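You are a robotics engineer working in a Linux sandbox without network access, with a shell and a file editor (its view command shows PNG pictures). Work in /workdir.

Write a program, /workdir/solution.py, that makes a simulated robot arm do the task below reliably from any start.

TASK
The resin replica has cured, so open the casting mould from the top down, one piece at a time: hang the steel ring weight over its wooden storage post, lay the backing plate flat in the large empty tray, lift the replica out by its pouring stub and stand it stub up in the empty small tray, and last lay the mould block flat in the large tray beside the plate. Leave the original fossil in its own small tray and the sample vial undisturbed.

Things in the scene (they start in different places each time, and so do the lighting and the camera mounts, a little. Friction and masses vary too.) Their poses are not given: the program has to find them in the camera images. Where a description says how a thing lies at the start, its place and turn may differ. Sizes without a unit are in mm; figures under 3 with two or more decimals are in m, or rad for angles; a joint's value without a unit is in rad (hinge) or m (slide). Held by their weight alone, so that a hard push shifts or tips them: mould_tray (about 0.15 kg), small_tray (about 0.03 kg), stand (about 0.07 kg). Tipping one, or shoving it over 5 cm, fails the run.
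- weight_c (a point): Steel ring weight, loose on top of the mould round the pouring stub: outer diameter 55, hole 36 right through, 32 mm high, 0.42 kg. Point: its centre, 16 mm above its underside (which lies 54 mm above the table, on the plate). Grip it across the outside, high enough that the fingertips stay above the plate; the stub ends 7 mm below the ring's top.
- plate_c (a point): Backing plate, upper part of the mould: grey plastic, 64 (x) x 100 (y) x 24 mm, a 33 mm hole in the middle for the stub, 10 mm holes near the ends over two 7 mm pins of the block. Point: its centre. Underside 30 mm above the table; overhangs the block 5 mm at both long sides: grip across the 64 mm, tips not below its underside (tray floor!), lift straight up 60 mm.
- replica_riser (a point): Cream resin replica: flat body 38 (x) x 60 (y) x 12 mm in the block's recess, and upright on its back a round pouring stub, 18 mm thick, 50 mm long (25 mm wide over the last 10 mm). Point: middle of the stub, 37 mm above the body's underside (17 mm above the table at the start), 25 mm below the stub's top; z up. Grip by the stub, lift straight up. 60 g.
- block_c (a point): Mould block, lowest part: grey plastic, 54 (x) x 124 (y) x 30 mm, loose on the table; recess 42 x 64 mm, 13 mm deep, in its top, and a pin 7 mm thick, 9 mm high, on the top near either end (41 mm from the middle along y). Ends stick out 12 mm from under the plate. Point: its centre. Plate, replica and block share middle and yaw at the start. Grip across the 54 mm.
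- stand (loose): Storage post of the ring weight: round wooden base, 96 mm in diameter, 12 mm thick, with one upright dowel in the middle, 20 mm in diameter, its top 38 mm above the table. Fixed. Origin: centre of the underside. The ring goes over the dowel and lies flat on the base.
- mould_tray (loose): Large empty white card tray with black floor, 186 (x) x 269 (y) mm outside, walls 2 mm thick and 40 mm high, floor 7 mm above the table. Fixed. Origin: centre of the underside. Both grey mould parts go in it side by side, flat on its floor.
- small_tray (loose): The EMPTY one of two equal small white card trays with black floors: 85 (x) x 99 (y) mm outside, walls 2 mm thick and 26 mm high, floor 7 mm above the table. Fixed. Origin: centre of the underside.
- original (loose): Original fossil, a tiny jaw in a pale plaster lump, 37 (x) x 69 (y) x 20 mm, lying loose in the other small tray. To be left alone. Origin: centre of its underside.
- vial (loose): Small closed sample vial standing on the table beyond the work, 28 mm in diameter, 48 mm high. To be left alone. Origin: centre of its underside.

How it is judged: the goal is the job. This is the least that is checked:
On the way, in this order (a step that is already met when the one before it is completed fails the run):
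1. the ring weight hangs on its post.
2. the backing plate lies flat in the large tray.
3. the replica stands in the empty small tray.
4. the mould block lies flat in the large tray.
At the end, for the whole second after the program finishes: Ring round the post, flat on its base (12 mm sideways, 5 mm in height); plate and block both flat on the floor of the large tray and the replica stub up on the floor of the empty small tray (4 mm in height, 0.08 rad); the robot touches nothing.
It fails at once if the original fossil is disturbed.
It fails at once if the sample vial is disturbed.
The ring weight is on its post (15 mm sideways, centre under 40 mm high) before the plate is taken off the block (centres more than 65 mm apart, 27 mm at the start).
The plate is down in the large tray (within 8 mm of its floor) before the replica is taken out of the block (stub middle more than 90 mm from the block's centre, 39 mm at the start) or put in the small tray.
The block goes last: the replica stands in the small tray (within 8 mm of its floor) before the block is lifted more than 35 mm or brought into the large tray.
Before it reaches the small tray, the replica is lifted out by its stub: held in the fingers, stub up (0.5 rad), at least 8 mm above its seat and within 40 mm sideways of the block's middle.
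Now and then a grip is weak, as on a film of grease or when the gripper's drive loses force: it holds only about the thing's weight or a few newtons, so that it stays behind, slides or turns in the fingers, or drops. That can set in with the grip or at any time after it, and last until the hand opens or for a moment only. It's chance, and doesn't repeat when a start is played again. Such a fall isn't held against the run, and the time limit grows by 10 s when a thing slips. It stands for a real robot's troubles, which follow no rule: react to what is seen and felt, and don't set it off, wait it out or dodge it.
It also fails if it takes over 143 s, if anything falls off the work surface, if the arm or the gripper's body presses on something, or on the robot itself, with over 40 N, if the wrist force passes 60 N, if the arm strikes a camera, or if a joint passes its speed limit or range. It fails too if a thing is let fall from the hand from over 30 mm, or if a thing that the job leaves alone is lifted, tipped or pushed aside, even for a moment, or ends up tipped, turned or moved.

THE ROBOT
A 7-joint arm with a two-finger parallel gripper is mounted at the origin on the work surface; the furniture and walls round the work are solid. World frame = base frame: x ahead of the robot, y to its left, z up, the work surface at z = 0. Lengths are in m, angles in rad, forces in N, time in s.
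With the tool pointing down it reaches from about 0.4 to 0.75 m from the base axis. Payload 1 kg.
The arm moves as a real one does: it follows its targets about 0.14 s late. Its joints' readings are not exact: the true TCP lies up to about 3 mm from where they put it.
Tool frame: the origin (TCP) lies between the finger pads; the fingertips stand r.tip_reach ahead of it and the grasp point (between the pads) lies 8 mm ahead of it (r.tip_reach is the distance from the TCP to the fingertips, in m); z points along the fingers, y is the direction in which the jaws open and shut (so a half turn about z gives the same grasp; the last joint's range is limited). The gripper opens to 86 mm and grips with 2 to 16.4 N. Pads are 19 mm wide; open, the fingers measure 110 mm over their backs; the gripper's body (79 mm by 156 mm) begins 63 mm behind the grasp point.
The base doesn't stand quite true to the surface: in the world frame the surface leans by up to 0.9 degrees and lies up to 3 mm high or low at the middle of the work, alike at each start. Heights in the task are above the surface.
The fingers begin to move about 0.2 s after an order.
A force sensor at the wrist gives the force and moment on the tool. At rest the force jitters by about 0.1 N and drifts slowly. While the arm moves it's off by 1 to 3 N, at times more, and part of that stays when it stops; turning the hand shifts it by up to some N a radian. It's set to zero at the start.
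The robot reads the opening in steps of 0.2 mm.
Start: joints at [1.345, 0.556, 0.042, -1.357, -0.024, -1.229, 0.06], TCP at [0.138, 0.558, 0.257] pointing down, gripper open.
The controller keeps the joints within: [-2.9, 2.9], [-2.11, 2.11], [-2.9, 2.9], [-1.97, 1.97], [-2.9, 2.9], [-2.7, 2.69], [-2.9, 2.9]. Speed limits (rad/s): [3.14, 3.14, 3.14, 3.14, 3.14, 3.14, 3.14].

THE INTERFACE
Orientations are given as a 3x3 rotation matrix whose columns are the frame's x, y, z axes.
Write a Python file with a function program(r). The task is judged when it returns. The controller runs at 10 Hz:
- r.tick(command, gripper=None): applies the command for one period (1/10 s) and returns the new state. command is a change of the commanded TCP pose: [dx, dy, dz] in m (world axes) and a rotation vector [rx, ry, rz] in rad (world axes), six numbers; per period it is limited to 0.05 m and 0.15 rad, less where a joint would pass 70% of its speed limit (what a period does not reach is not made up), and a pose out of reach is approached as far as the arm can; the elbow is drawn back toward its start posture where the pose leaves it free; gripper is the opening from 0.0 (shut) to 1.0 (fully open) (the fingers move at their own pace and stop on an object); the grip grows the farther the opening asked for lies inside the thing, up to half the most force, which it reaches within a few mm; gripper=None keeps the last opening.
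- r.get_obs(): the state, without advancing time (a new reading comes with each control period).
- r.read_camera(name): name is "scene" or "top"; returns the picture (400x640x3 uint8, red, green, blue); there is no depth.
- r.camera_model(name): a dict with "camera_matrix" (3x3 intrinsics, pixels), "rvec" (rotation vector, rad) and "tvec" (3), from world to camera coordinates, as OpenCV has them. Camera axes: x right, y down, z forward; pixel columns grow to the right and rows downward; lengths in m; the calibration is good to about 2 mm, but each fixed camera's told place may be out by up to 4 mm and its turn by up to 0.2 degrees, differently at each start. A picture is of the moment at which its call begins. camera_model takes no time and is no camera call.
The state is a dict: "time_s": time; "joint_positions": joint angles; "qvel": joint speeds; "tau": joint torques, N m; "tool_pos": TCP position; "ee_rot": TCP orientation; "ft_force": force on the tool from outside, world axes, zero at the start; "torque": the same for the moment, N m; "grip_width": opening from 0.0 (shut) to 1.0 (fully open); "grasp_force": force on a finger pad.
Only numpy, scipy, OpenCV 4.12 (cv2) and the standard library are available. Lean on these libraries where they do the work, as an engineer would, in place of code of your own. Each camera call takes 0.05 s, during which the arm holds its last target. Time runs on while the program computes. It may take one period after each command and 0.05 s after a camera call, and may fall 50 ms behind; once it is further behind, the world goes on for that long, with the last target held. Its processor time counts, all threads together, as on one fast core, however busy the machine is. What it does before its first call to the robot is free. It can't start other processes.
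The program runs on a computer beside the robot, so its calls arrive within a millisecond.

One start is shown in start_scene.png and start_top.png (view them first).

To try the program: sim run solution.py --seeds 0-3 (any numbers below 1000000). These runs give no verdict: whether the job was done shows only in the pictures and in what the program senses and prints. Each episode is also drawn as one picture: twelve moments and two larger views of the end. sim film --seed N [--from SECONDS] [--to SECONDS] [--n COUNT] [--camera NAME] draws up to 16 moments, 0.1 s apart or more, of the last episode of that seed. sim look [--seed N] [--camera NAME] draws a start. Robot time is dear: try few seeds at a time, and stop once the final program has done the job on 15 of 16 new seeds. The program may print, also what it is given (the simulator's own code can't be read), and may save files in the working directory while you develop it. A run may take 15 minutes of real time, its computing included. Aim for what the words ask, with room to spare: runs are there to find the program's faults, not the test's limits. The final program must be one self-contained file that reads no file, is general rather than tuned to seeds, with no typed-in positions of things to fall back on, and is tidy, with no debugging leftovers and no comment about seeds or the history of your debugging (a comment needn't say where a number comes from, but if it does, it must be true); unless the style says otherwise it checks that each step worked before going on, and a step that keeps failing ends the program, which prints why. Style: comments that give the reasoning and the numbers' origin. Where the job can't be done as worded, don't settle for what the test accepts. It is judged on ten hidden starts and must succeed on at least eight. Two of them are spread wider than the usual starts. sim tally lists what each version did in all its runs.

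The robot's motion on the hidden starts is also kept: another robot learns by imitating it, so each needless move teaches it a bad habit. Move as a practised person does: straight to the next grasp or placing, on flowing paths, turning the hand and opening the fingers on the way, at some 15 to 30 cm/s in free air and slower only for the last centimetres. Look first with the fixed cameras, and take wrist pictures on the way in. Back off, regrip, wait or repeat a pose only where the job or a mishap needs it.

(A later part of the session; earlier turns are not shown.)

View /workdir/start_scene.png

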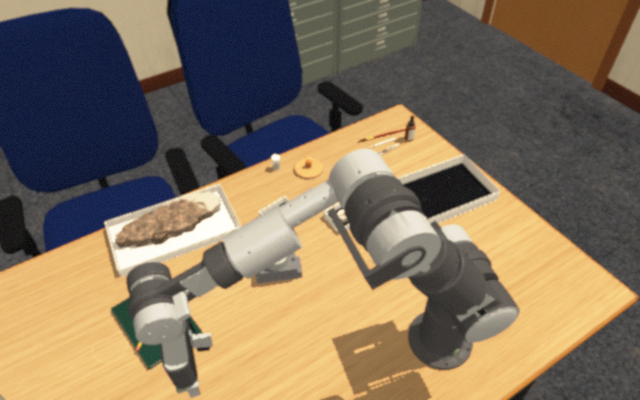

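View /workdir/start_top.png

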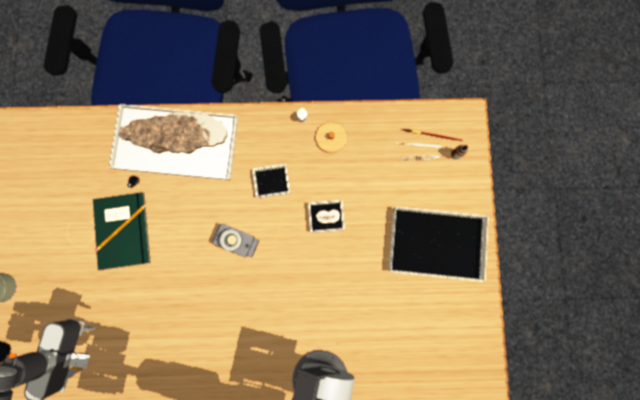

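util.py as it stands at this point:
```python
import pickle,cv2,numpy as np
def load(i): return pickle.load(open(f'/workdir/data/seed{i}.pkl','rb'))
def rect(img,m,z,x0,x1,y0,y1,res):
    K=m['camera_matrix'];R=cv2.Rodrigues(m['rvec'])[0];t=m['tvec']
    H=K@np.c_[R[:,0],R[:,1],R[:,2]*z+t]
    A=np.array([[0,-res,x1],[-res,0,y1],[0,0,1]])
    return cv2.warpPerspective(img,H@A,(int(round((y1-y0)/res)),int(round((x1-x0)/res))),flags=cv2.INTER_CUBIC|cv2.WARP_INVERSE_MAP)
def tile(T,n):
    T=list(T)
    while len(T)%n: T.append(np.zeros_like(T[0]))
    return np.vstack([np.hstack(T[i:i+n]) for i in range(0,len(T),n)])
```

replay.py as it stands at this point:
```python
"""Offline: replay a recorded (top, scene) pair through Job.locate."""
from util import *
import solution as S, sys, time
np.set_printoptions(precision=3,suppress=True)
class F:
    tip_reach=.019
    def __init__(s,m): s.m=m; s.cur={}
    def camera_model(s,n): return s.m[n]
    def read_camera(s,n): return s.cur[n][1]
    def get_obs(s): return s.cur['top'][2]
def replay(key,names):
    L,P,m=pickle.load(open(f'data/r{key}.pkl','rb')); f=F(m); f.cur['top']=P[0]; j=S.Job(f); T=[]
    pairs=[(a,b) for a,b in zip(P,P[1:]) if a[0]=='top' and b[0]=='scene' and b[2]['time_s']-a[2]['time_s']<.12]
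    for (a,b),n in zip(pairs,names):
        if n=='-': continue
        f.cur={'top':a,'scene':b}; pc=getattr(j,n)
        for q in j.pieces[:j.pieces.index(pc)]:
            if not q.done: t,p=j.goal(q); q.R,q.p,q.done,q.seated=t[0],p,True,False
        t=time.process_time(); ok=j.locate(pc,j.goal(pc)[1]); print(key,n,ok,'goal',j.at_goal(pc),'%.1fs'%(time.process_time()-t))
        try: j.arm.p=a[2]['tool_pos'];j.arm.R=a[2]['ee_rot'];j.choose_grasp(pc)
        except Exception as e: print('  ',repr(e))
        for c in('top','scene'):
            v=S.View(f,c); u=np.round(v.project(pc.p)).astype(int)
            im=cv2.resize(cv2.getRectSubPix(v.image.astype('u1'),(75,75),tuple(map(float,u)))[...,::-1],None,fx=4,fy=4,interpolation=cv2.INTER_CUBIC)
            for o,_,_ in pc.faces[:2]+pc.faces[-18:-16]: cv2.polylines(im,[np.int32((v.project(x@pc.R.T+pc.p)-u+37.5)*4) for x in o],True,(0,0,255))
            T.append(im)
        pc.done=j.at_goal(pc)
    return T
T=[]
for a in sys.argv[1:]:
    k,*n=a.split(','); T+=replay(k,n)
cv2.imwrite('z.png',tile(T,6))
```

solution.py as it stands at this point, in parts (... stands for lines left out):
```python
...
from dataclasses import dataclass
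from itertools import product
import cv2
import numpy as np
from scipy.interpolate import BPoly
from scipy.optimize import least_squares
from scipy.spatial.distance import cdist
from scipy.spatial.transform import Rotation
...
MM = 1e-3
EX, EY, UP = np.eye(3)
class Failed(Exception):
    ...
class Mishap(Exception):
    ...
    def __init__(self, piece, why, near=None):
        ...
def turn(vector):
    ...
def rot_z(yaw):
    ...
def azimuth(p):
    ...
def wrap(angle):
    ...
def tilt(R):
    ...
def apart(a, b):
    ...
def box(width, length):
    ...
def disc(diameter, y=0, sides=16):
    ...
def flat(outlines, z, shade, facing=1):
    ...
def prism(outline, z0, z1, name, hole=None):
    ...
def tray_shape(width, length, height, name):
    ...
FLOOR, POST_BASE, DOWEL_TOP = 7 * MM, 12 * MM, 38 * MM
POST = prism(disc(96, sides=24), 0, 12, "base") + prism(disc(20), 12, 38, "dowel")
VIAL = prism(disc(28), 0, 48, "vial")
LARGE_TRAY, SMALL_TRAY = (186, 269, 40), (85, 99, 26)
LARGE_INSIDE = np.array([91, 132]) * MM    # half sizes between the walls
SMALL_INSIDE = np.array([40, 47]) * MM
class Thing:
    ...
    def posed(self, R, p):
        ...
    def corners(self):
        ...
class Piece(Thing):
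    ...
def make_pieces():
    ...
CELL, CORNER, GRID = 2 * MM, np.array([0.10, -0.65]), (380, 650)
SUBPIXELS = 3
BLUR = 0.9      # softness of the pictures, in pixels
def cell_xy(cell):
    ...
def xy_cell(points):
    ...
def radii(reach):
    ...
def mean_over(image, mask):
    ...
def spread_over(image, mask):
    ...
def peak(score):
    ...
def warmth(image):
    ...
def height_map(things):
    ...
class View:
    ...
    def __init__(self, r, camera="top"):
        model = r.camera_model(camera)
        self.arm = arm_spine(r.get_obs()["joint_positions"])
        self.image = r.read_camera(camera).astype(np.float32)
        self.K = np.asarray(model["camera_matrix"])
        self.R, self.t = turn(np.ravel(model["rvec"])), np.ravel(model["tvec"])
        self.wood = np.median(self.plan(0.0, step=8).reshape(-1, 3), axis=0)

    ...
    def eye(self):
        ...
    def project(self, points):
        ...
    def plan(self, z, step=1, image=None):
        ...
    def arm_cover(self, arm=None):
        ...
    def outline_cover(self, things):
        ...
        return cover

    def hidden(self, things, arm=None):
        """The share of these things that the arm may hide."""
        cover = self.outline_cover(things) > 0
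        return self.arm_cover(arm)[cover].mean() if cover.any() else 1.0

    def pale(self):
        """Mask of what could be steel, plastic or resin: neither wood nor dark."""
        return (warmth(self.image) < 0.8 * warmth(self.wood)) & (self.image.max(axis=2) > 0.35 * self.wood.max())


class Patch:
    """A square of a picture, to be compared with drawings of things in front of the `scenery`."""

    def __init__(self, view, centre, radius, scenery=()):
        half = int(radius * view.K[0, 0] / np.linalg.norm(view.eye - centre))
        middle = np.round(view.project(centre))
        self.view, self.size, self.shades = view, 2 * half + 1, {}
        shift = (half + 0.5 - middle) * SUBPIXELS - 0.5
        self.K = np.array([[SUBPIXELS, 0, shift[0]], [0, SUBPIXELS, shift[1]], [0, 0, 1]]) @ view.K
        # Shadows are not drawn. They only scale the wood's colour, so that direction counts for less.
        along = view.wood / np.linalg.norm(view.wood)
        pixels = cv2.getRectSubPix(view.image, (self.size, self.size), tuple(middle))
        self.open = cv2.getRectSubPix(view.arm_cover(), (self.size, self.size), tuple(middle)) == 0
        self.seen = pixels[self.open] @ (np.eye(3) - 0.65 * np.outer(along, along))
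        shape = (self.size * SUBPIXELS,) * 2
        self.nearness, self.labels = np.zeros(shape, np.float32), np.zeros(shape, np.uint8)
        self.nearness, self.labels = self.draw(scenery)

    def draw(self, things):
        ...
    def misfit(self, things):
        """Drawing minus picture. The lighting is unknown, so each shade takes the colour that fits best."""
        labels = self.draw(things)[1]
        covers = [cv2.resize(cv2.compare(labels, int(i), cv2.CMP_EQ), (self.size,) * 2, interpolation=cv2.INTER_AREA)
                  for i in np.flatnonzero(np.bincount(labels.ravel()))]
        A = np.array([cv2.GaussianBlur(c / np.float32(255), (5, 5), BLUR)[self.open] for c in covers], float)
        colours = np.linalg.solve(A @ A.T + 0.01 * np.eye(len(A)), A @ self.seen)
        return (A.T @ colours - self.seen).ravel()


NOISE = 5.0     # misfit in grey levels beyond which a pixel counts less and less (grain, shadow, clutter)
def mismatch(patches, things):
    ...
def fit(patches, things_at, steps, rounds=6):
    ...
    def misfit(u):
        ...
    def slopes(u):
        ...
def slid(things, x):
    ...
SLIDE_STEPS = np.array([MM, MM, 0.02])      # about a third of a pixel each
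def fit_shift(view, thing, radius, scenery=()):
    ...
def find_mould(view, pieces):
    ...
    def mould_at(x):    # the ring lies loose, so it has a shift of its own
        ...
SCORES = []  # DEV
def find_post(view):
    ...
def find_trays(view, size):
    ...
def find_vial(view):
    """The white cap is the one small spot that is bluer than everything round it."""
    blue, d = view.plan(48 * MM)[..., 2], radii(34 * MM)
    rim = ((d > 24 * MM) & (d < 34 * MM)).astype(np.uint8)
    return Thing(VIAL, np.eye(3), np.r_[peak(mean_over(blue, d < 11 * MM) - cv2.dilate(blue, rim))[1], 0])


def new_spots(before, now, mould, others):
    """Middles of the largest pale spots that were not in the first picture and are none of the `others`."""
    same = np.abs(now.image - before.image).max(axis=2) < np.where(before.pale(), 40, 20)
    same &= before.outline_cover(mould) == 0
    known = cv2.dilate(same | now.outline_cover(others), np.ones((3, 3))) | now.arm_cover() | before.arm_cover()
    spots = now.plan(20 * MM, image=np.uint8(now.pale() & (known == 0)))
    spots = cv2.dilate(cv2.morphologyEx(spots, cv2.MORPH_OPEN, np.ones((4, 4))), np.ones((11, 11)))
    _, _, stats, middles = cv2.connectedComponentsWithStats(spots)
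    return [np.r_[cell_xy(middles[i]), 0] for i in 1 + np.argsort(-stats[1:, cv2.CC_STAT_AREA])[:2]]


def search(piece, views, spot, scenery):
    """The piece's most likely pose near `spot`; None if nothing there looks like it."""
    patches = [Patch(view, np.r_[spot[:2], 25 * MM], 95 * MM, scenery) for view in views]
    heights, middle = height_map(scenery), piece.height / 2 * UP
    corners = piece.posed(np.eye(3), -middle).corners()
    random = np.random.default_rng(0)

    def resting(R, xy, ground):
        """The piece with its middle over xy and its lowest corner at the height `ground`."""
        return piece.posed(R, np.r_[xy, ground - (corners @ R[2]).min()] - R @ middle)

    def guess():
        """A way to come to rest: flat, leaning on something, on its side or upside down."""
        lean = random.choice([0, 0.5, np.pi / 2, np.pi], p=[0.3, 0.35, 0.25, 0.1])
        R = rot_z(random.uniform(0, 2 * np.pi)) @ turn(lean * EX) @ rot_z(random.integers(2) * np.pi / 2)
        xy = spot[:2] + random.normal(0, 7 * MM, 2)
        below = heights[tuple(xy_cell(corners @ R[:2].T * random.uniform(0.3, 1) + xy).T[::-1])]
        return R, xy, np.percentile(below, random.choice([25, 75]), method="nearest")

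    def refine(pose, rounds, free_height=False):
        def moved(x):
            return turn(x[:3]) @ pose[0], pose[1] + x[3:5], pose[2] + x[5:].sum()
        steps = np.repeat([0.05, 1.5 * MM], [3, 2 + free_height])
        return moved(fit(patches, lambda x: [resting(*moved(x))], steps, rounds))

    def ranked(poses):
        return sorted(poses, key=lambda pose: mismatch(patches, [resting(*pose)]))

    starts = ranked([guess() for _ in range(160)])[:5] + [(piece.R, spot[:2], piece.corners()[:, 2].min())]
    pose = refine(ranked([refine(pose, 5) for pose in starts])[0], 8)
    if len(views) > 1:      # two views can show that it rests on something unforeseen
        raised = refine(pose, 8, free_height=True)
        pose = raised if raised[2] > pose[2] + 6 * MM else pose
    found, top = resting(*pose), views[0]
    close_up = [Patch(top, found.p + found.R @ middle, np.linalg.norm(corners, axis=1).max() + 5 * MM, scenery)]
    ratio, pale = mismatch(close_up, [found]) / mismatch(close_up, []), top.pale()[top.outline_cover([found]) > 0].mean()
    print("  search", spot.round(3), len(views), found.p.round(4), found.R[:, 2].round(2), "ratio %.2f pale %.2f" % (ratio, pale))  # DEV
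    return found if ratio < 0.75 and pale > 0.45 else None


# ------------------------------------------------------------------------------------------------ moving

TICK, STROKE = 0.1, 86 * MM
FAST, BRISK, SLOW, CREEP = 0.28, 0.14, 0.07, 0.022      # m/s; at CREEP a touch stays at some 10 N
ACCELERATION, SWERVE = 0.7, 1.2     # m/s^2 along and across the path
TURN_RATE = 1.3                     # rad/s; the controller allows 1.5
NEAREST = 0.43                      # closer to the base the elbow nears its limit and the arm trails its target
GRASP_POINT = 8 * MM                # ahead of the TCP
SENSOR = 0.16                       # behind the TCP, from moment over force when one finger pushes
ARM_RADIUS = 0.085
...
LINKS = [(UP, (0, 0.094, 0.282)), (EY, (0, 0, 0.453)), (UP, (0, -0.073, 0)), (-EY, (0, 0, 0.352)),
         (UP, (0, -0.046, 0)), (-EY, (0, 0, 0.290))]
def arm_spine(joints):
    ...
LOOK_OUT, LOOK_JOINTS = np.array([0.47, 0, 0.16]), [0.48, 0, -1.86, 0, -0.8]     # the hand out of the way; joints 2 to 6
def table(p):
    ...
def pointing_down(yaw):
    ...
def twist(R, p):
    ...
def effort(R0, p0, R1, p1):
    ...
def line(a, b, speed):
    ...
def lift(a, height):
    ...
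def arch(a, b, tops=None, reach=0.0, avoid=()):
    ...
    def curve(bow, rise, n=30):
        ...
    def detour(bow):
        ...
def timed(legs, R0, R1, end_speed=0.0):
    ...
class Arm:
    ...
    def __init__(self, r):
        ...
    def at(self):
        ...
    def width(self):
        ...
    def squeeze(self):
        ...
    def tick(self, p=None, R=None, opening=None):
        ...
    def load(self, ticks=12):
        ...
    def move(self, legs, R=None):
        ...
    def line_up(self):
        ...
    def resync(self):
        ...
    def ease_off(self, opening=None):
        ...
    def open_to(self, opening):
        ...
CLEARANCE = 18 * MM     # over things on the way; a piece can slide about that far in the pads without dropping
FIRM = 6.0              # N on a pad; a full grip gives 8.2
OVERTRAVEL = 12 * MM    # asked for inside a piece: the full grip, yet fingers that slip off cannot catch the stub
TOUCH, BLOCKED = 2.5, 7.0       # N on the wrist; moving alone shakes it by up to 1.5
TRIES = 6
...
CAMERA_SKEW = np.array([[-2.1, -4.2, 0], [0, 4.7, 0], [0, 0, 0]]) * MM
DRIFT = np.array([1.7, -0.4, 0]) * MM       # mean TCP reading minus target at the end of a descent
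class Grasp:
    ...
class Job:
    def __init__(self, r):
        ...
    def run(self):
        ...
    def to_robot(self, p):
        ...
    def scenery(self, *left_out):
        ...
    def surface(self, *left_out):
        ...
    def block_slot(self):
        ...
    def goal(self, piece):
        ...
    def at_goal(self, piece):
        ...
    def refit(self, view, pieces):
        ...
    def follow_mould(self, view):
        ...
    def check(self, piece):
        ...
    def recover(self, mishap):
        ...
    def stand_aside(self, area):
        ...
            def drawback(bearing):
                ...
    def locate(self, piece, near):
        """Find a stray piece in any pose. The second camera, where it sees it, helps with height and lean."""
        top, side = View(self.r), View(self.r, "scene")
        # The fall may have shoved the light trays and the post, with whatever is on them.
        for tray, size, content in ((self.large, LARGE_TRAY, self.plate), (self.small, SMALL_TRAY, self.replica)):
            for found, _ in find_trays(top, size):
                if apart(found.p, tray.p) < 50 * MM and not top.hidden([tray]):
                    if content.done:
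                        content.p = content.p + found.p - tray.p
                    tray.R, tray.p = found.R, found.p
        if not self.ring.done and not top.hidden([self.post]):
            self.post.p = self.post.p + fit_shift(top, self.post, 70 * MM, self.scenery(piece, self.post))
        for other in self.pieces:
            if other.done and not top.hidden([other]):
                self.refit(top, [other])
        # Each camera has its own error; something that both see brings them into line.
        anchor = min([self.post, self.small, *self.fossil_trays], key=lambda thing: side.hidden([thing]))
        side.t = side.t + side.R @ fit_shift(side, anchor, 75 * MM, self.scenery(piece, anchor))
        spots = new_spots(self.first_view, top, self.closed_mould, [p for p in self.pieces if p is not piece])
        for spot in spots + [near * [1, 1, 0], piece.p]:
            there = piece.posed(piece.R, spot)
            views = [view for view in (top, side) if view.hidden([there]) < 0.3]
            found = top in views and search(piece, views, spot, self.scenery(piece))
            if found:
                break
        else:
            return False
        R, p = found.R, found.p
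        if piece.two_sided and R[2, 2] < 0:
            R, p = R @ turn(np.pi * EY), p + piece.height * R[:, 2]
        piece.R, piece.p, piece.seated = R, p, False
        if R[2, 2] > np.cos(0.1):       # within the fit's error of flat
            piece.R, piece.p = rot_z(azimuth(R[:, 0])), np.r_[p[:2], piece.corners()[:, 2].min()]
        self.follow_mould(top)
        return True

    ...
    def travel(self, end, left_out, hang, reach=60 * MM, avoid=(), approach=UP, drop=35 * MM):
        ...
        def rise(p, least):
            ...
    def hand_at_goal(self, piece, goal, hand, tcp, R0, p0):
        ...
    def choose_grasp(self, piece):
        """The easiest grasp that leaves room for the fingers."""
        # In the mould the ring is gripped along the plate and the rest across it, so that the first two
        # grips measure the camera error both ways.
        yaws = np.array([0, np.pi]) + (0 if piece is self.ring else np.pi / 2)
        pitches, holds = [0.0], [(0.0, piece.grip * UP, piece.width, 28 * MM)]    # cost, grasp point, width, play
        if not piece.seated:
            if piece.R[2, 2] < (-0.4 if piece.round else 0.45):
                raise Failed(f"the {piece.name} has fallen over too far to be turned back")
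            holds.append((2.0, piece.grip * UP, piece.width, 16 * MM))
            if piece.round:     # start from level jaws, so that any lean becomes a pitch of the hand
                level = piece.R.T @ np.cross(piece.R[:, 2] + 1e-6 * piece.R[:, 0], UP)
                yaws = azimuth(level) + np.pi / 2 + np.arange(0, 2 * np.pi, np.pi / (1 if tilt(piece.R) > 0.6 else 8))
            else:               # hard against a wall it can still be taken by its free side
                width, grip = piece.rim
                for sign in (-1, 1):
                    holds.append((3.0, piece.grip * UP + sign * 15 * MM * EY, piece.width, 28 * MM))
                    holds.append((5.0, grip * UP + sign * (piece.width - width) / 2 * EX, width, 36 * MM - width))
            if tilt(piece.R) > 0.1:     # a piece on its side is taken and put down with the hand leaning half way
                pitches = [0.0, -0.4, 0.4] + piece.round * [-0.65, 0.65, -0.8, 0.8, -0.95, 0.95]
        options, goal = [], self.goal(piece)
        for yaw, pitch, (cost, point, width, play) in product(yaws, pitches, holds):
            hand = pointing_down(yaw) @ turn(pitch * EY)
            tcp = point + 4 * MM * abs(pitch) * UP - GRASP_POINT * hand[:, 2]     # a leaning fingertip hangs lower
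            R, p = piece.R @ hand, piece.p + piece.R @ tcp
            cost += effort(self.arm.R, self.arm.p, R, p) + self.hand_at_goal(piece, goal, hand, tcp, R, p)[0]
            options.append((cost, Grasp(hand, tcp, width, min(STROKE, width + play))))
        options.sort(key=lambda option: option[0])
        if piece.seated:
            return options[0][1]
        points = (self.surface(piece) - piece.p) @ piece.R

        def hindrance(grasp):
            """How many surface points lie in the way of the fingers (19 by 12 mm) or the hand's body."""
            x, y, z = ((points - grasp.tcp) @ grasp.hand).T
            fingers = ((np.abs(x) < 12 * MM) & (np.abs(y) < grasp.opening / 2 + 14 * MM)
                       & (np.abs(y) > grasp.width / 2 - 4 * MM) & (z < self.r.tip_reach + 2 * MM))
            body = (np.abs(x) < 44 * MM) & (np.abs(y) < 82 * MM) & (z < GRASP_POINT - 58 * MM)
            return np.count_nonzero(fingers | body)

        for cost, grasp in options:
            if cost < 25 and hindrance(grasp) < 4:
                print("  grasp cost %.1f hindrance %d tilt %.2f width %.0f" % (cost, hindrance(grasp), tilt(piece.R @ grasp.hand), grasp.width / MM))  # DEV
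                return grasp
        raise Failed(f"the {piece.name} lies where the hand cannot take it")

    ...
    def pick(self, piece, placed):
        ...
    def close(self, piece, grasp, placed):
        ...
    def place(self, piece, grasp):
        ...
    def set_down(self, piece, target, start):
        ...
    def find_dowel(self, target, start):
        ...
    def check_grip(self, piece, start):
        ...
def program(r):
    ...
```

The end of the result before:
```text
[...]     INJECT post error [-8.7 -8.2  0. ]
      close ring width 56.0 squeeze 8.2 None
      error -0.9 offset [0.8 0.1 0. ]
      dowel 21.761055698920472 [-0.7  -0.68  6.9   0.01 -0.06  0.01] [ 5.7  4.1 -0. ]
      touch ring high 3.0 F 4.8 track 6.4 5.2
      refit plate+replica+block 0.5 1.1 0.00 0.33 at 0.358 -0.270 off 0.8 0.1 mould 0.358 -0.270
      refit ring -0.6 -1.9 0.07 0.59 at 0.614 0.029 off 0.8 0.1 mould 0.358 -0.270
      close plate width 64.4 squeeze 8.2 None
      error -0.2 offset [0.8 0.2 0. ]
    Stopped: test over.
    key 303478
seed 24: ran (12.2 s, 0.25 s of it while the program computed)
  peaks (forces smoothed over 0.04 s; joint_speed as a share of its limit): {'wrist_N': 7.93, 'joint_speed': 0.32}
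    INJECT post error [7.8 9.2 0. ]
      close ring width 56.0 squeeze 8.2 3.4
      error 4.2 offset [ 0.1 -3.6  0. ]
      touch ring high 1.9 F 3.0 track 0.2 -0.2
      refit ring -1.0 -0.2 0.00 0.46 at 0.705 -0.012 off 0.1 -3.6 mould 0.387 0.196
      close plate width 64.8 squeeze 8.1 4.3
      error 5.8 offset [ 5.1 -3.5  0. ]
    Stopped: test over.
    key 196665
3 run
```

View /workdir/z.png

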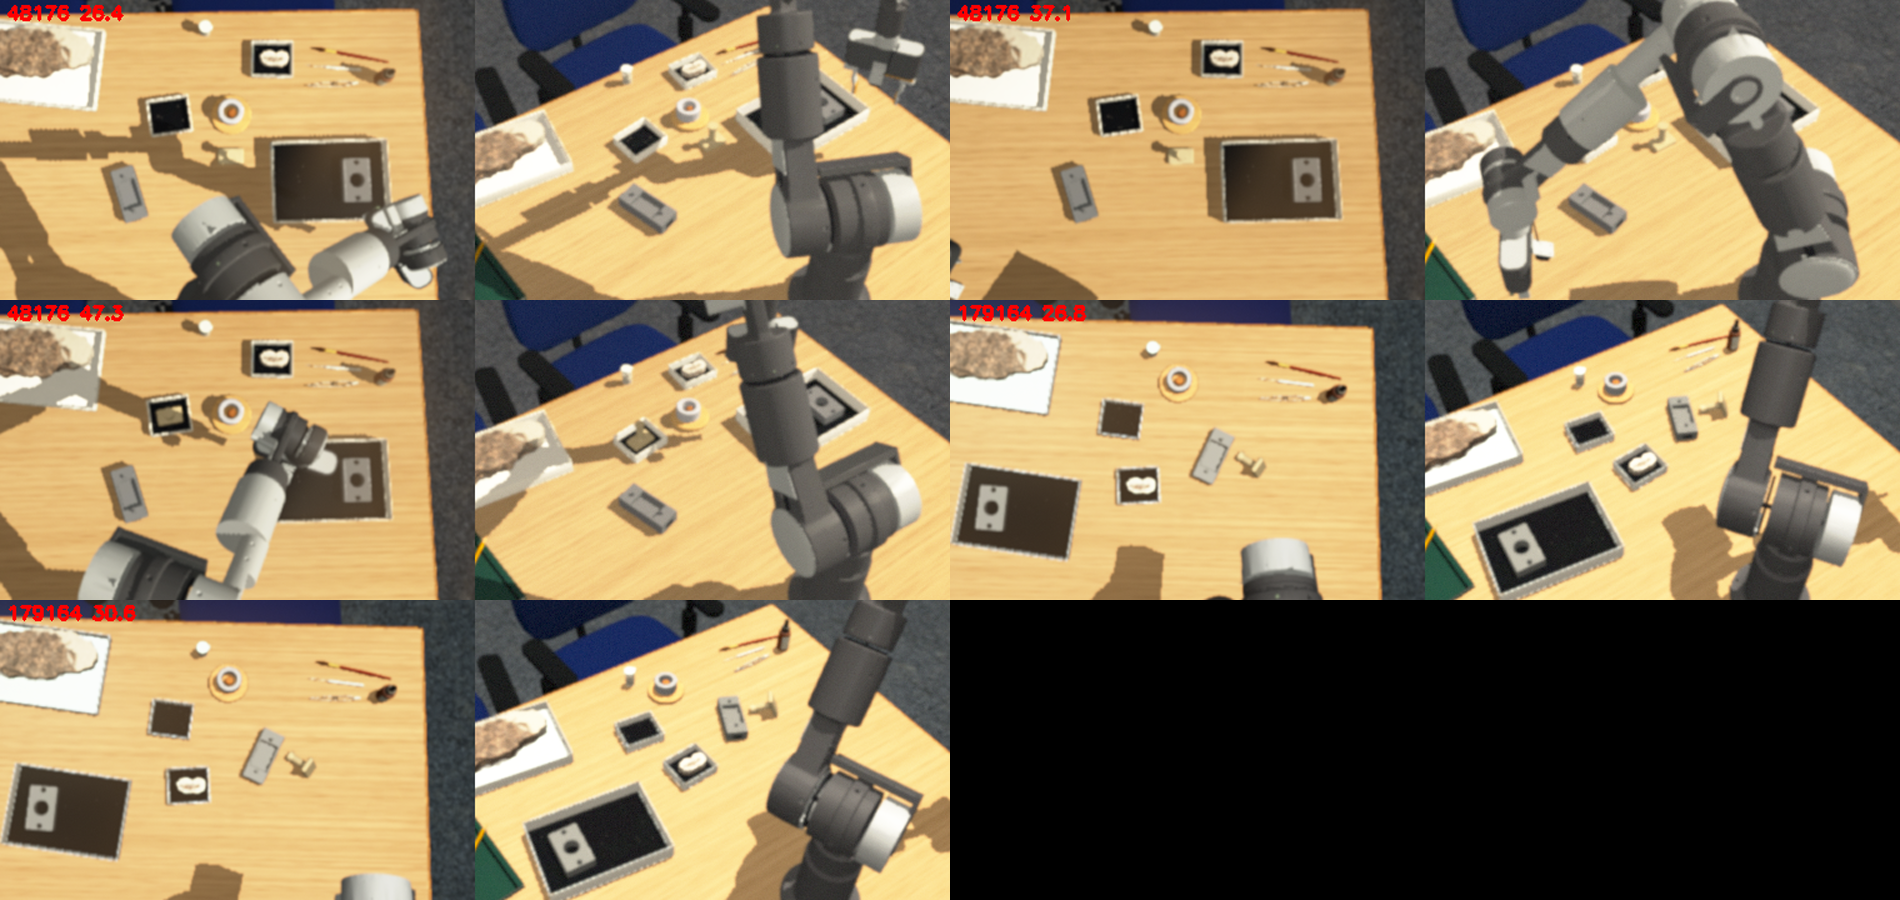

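```bash
cd /workdir; cp data/r48176.pkl data/r4.pkl; cp data/r179164.pkl data/r5.pkl; python3 - <<'E'
from util import *
T=[]
for k,idx in ((4,0),(4,1),(5,0)):
    L,P,m=pickle.load(open(f'data/r{k}.pkl','rb'))
    prs=[(a,b) for a,b in zip(P,P[1:]) if a[0]=='top' and b[0]=='scene' and b[2]['time_s']-a[2]['time_s']<.12]
    a=prs[idx][0][1].astype('f4');b=P[0][1].astype('f4')
    d=np.log((a+8)/(b+8));sl=np.s_[150:290,240:440]
    g=lambda x,k:cv2.cvtColor(np.clip(128+k*x,0,255).astype('u1'),cv2.COLOR_GRAY2BGR)
    T+= [cv2.resize(t[sl],None,fx=3,fy=3,interpolation=cv2.INTER_CUBIC) for t in (a.astype('u1')[...,::-1],g(d[...,2]-d[...,0],600),g(d[...,1]-d[...,0],1200))]
cv2.imwrite('z.png',tile(T,3))
E
```

View /workdir/z.png

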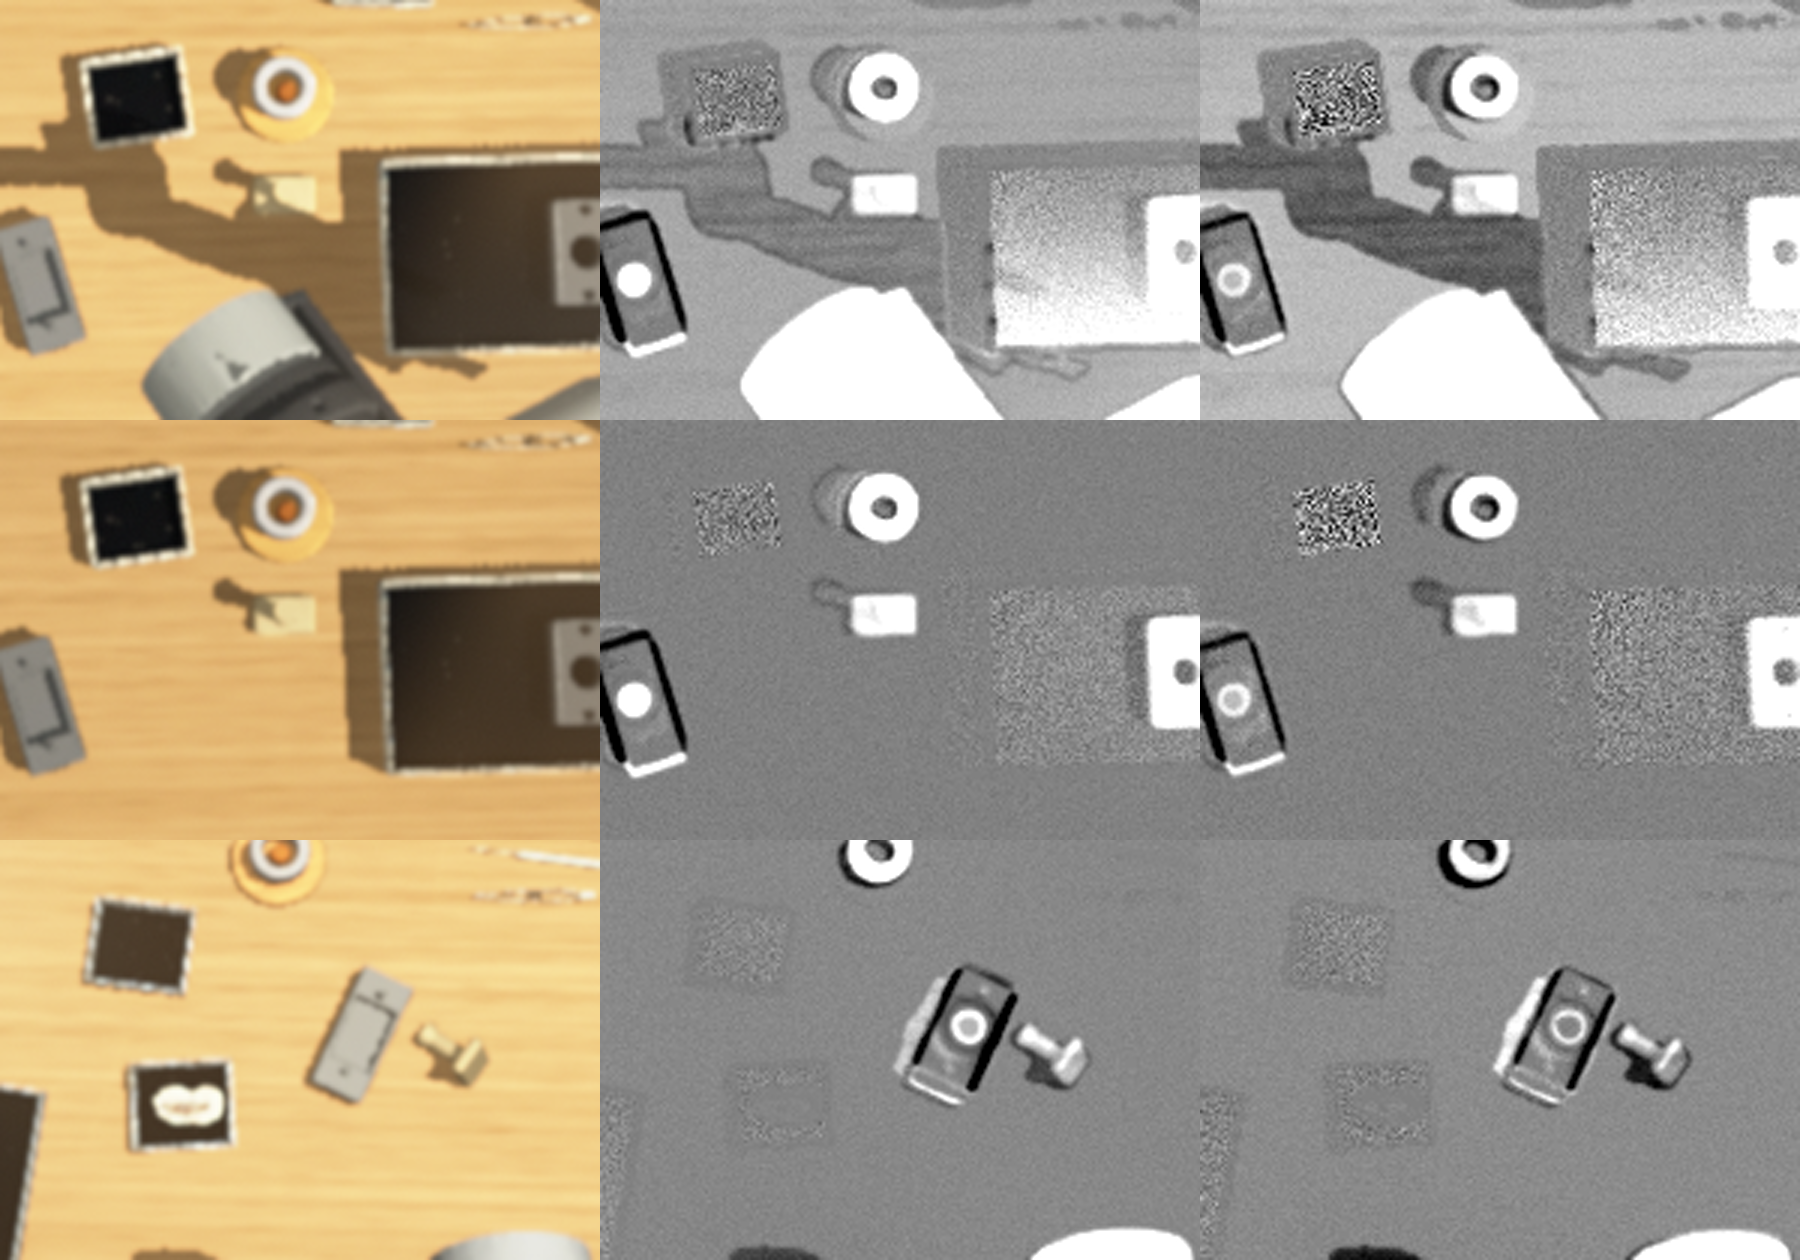

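```bash
cd /workdir; python3 - <<'E'
exec(open('ed.py').read())
rep('''        self.wood = np.median(''','''        self.news = None
        self.wood = np.median(''')
between("    def pale(self):","class Patch:",'''    def compare(self, before, known):
        """Set `news`: 1 where a piece has appeared since the view `before`, 0 where none has, and NaN where
        that cannot be told: on pale things, under the arm and on the `known` things."""
        bright, was_bright = self.image.max(axis=2), before.image.max(axis=2)
        was_dark = was_bright < 0.4 * before.wood.max()
        was_wood = ~was_dark & (warmth(before.image) > 0.7 * warmth(before.wood))
        # On wood even the cream resin is cooler by 0.15 and a shadow by under 0.05; on black any piece is brighter.
        cooler = warmth(before.image) - warmth(self.image)
        cooler -= np.median(cooler[was_wood])
        news = np.where(was_dark, (bright - was_bright - 30) / 40, (cooler - 0.05) / 0.1).clip(0, 1)
        unclear = np.uint8(~(was_dark | was_wood)) | self.outline_cover(known) | self.arm_cover() | before.arm_cover()
        self.news = np.where(cv2.dilate(unclear, np.ones((3, 3))), np.nan, news).astype(np.float32)


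''')
rep('''        shape = (self.size * SUBPIXELS,) * 2
''','''        self.news = None if view.news is None else cv2.getRectSubPix(view.news, (self.size, self.size), tuple(middle))
        shape = (self.size * SUBPIXELS,) * 2
''')
between("        labels = self.draw(things)[1]","NOISE = ",'''        def soft(mask):
            share = cv2.resize(mask, (self.size, self.size), interpolation=cv2.INTER_AREA) / np.float32(255)
            return cv2.GaussianBlur(share, (5, 5), BLUR)[self.open]

        labels = self.draw(things)[1]
        A = np.array([soft(cv2.compare(labels, int(i), cv2.CMP_EQ)) for i in np.flatnonzero(np.bincount(labels.ravel()))], float)
        colours = np.linalg.solve(A @ A.T + 0.01 * np.eye(len(A)), A @ self.seen)
        misfit = (A.T @ colours - self.seen).ravel()
        if self.news is None:
            return misfit
        outline = soft(cv2.compare(labels, self.labels, cv2.CMP_NE)) - self.news[self.open]
        return np.r_[misfit, 60 * np.nan_to_num(outline)]      # weighs as much as a strong contrast in grey levels


''')
between("def new_spots(","def search(",'''def new_spots(view):
    """Middles of the spots of the view's `news` that are as large as a piece, the largest first."""
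    spots = view.plan(20 * MM, image=np.uint8(view.news > 0.5))
    spots = cv2.dilate(cv2.morphologyEx(spots, cv2.MORPH_OPEN, np.ones((4, 4))), np.ones((11, 11)))
    _, _, stats, middles = cv2.connectedComponentsWithStats(spots)
    areas = stats[1:, cv2.CC_STAT_AREA] * CELL ** 2
    return [np.r_[cell_xy(middles[1 + i]), 0] for i in np.argsort(-areas)[:3] if areas[i] > (40 * MM) ** 2]


''')
between("    ratio, pale = mismatch","# ------------------------------------------------------------------------------------------------ moving",'''    ratio = mismatch(close_up, [found]) / mismatch(close_up, [])
    print("  search", spot.round(3), len(views), found.p.round(4), found.R[:, 2].round(2), "ratio %.2f" % ratio)  # DEV
    return found if ratio < 0.75 else None


''')
rep('''        spots = new_spots(self.first_view, top, self.closed_mould, [p for p in self.pieces if p is not piece])
        for spot in spots + [near * [1, 1, 0], piece.p]:
''','''        top.compare(self.first_view, self.closed_mould + [other for other in self.pieces if other is not piece])
        spots = sorted(new_spots(top), key=lambda spot: apart(spot, near))
        for spot in spots + [near * [1, 1, 0], piece.p]:
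''')
rep("(-0.4 if piece.round else 0.45)","(-0.5 if piece.round else 0.45)")
save()
E
cat >> replay.py <<'E'
E
sed -i 's/ok=j.locate(pc,j.goal(pc)\[1\])/ok=j.locate(pc,pc.p)/' replay.py
OPENBLAS_NUM_THREADS=1 python3 replay.py 1,ring,plate,plate 2,ring,plate,replica,block 3,ring,replica 4,replica,replica,replica 5,replica,replica 217821,ring | grep -v refit
```

View /workdir/z.png

```text
  search [0.464 0.23  0.   ] 2 [0.461 0.227 0.001] [-0.03  0.03  1.  ] ratio 0.23
1 ring True goal False 3.3s
  grasp cost 0.8 hindrance 0 tilt 0.00 width 55
  search [0.131 0.517 0.   ] 1 [0.131 0.521 0.046] [-0.98  0.05  0.17] ratio 2.08
  search [ 0.453 -0.188  0.   ] 2 [ 0.45  -0.193  0.001] [-0.    0.02  1.  ] ratio 0.12
1 plate True goal False 5.0s
  grasp cost 6.5 hindrance 0 tilt 0.00 width 17
  search [ 0.476 -0.39   0.   ] 1 [ 0.472 -0.389  0.064] [0.99 0.08 0.08] ratio 19.25
  search [0.131 0.517 0.   ] 2 [0.129 0.518 0.041] [-0.98  0.04  0.19] ratio 2.23
  search [ 0.45  -0.193 -0.   ] 2 [ 0.443 -0.253  0.064] [ 0.15  0.91 -0.39] ratio 0.44
1 plate True goal False 7.6s
   Failed('the plate has fallen over too far to be turned back')
  search [0.635 0.011 0.   ] 2 [0.634 0.009 0.004] [-0.14  0.01  0.99] ratio 0.29
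2 ring True goal False 3.3s
  grasp cost 1.3 hindrance 0 tilt 0.15 width 55
  search [0.376 0.272 0.   ] 2 [0.373 0.269 0.008] [-0.01 -0.    1.  ] ratio 0.05
2 plate True goal True 3.3s
  grasp cost 1.2 hindrance 0 tilt 0.00 width 64
  search [ 0.281 -0.132  0.   ] 1 [ 0.27  -0.112  0.017] [ 0.21 -0.52  0.83] ratio 0.97
  search [ 0.45  -0.041  0.   ] 2 [ 0.458 -0.039  0.008] [ 0.01 -0.03  1.  ] ratio 0.34
2 replica True goal True 3.8s
  grasp cost 1.0 hindrance 0 tilt 0.00 width 18
  search [ 0.487 -0.048  0.   ] 2 [ 0.469 -0.055  0.083] [0.93 0.34 0.11] ratio 1.30
  search [0.354 0.393 0.   ] 2 [0.355 0.389 0.013] [-0.06  0.22  0.97] ratio 0.06
2 block True goal False 5.9s
  grasp cost 6.8 hindrance 0 tilt 0.23 width 6
  search [ 0.601 -0.307  0.   ] 2 [ 0.607 -0.292  0.029] [-0.42 -0.9  -0.06] ratio 0.28
3 ring True goal False 2.1s
  grasp cost 6.4 hindrance 0 tilt 0.86 width 55
  search [ 0.142 -0.343  0.   ] 2 [ 0.128 -0.321  0.017] [ 0.23 -0.44  0.87] ratio 0.59
3 replica True goal False 1.7s
  grasp cost 2.0 hindrance 0 tilt 0.52 width 18
  search [ 0.462 -0.062  0.   ] 2 [ 0.461 -0.064  0.003] [ 0.01 -0.08  1.  ] ratio 0.67
4 replica True goal False 2.9s
  grasp cost 0.8 hindrance 0 tilt 0.00 width 18
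  search [ 0.461 -0.06   0.   ] 1 [ 0.46  -0.062  0.005] [-0.06 -0.13  0.99] ratio 0.32
4 replica True goal False 1.8s
  grasp cost 1.0 hindrance 0 tilt 0.15 width 18
  search [0.56  0.079 0.   ] 2 [0.558 0.079 0.001] [-0.01 -0.04  1.  ] ratio 0.35
4 replica True goal True 2.6s
  grasp cost 0.4 hindrance 0 tilt 0.00 width 18
  search [ 0.479 -0.219  0.   ] 2 [ 0.465 -0.224  0.   ] [-0.   -0.01  1.  ] ratio 0.92
  search [ 0.488 -0.131  0.   ] 2 [ 0.495 -0.097  0.037] [-0.44 -0.9   0.01] ratio 0.83
  search [ 0.488 -0.131  0.017] 2 [ 0.495 -0.097  0.037] [-0.44 -0.9   0.01] ratio 0.83
5 replica False goal False 11.4s
  search [ 0.477 -0.22   0.   ] 2 [ 0.466 -0.223  0.001] [-0.02 -0.03  1.  ] ratio 0.86
  search [ 0.488 -0.131  0.   ] 2 [ 0.494 -0.096  0.038] [-0.43 -0.9   0.03] ratio 0.81
  search [ 0.488 -0.131  0.017] 2 [ 0.494 -0.096  0.038] [-0.43 -0.9   0.03] ratio 0.81
5 replica False goal False 9.7s
  search [0.224 0.483 0.   ] 2 [0.232 0.475 0.013] [0.29 0.38 0.88] ratio 0.35
217821 ring True goal False 2.3s
  grasp cost 1.6 hindrance 0 tilt 0.50 width 55
```

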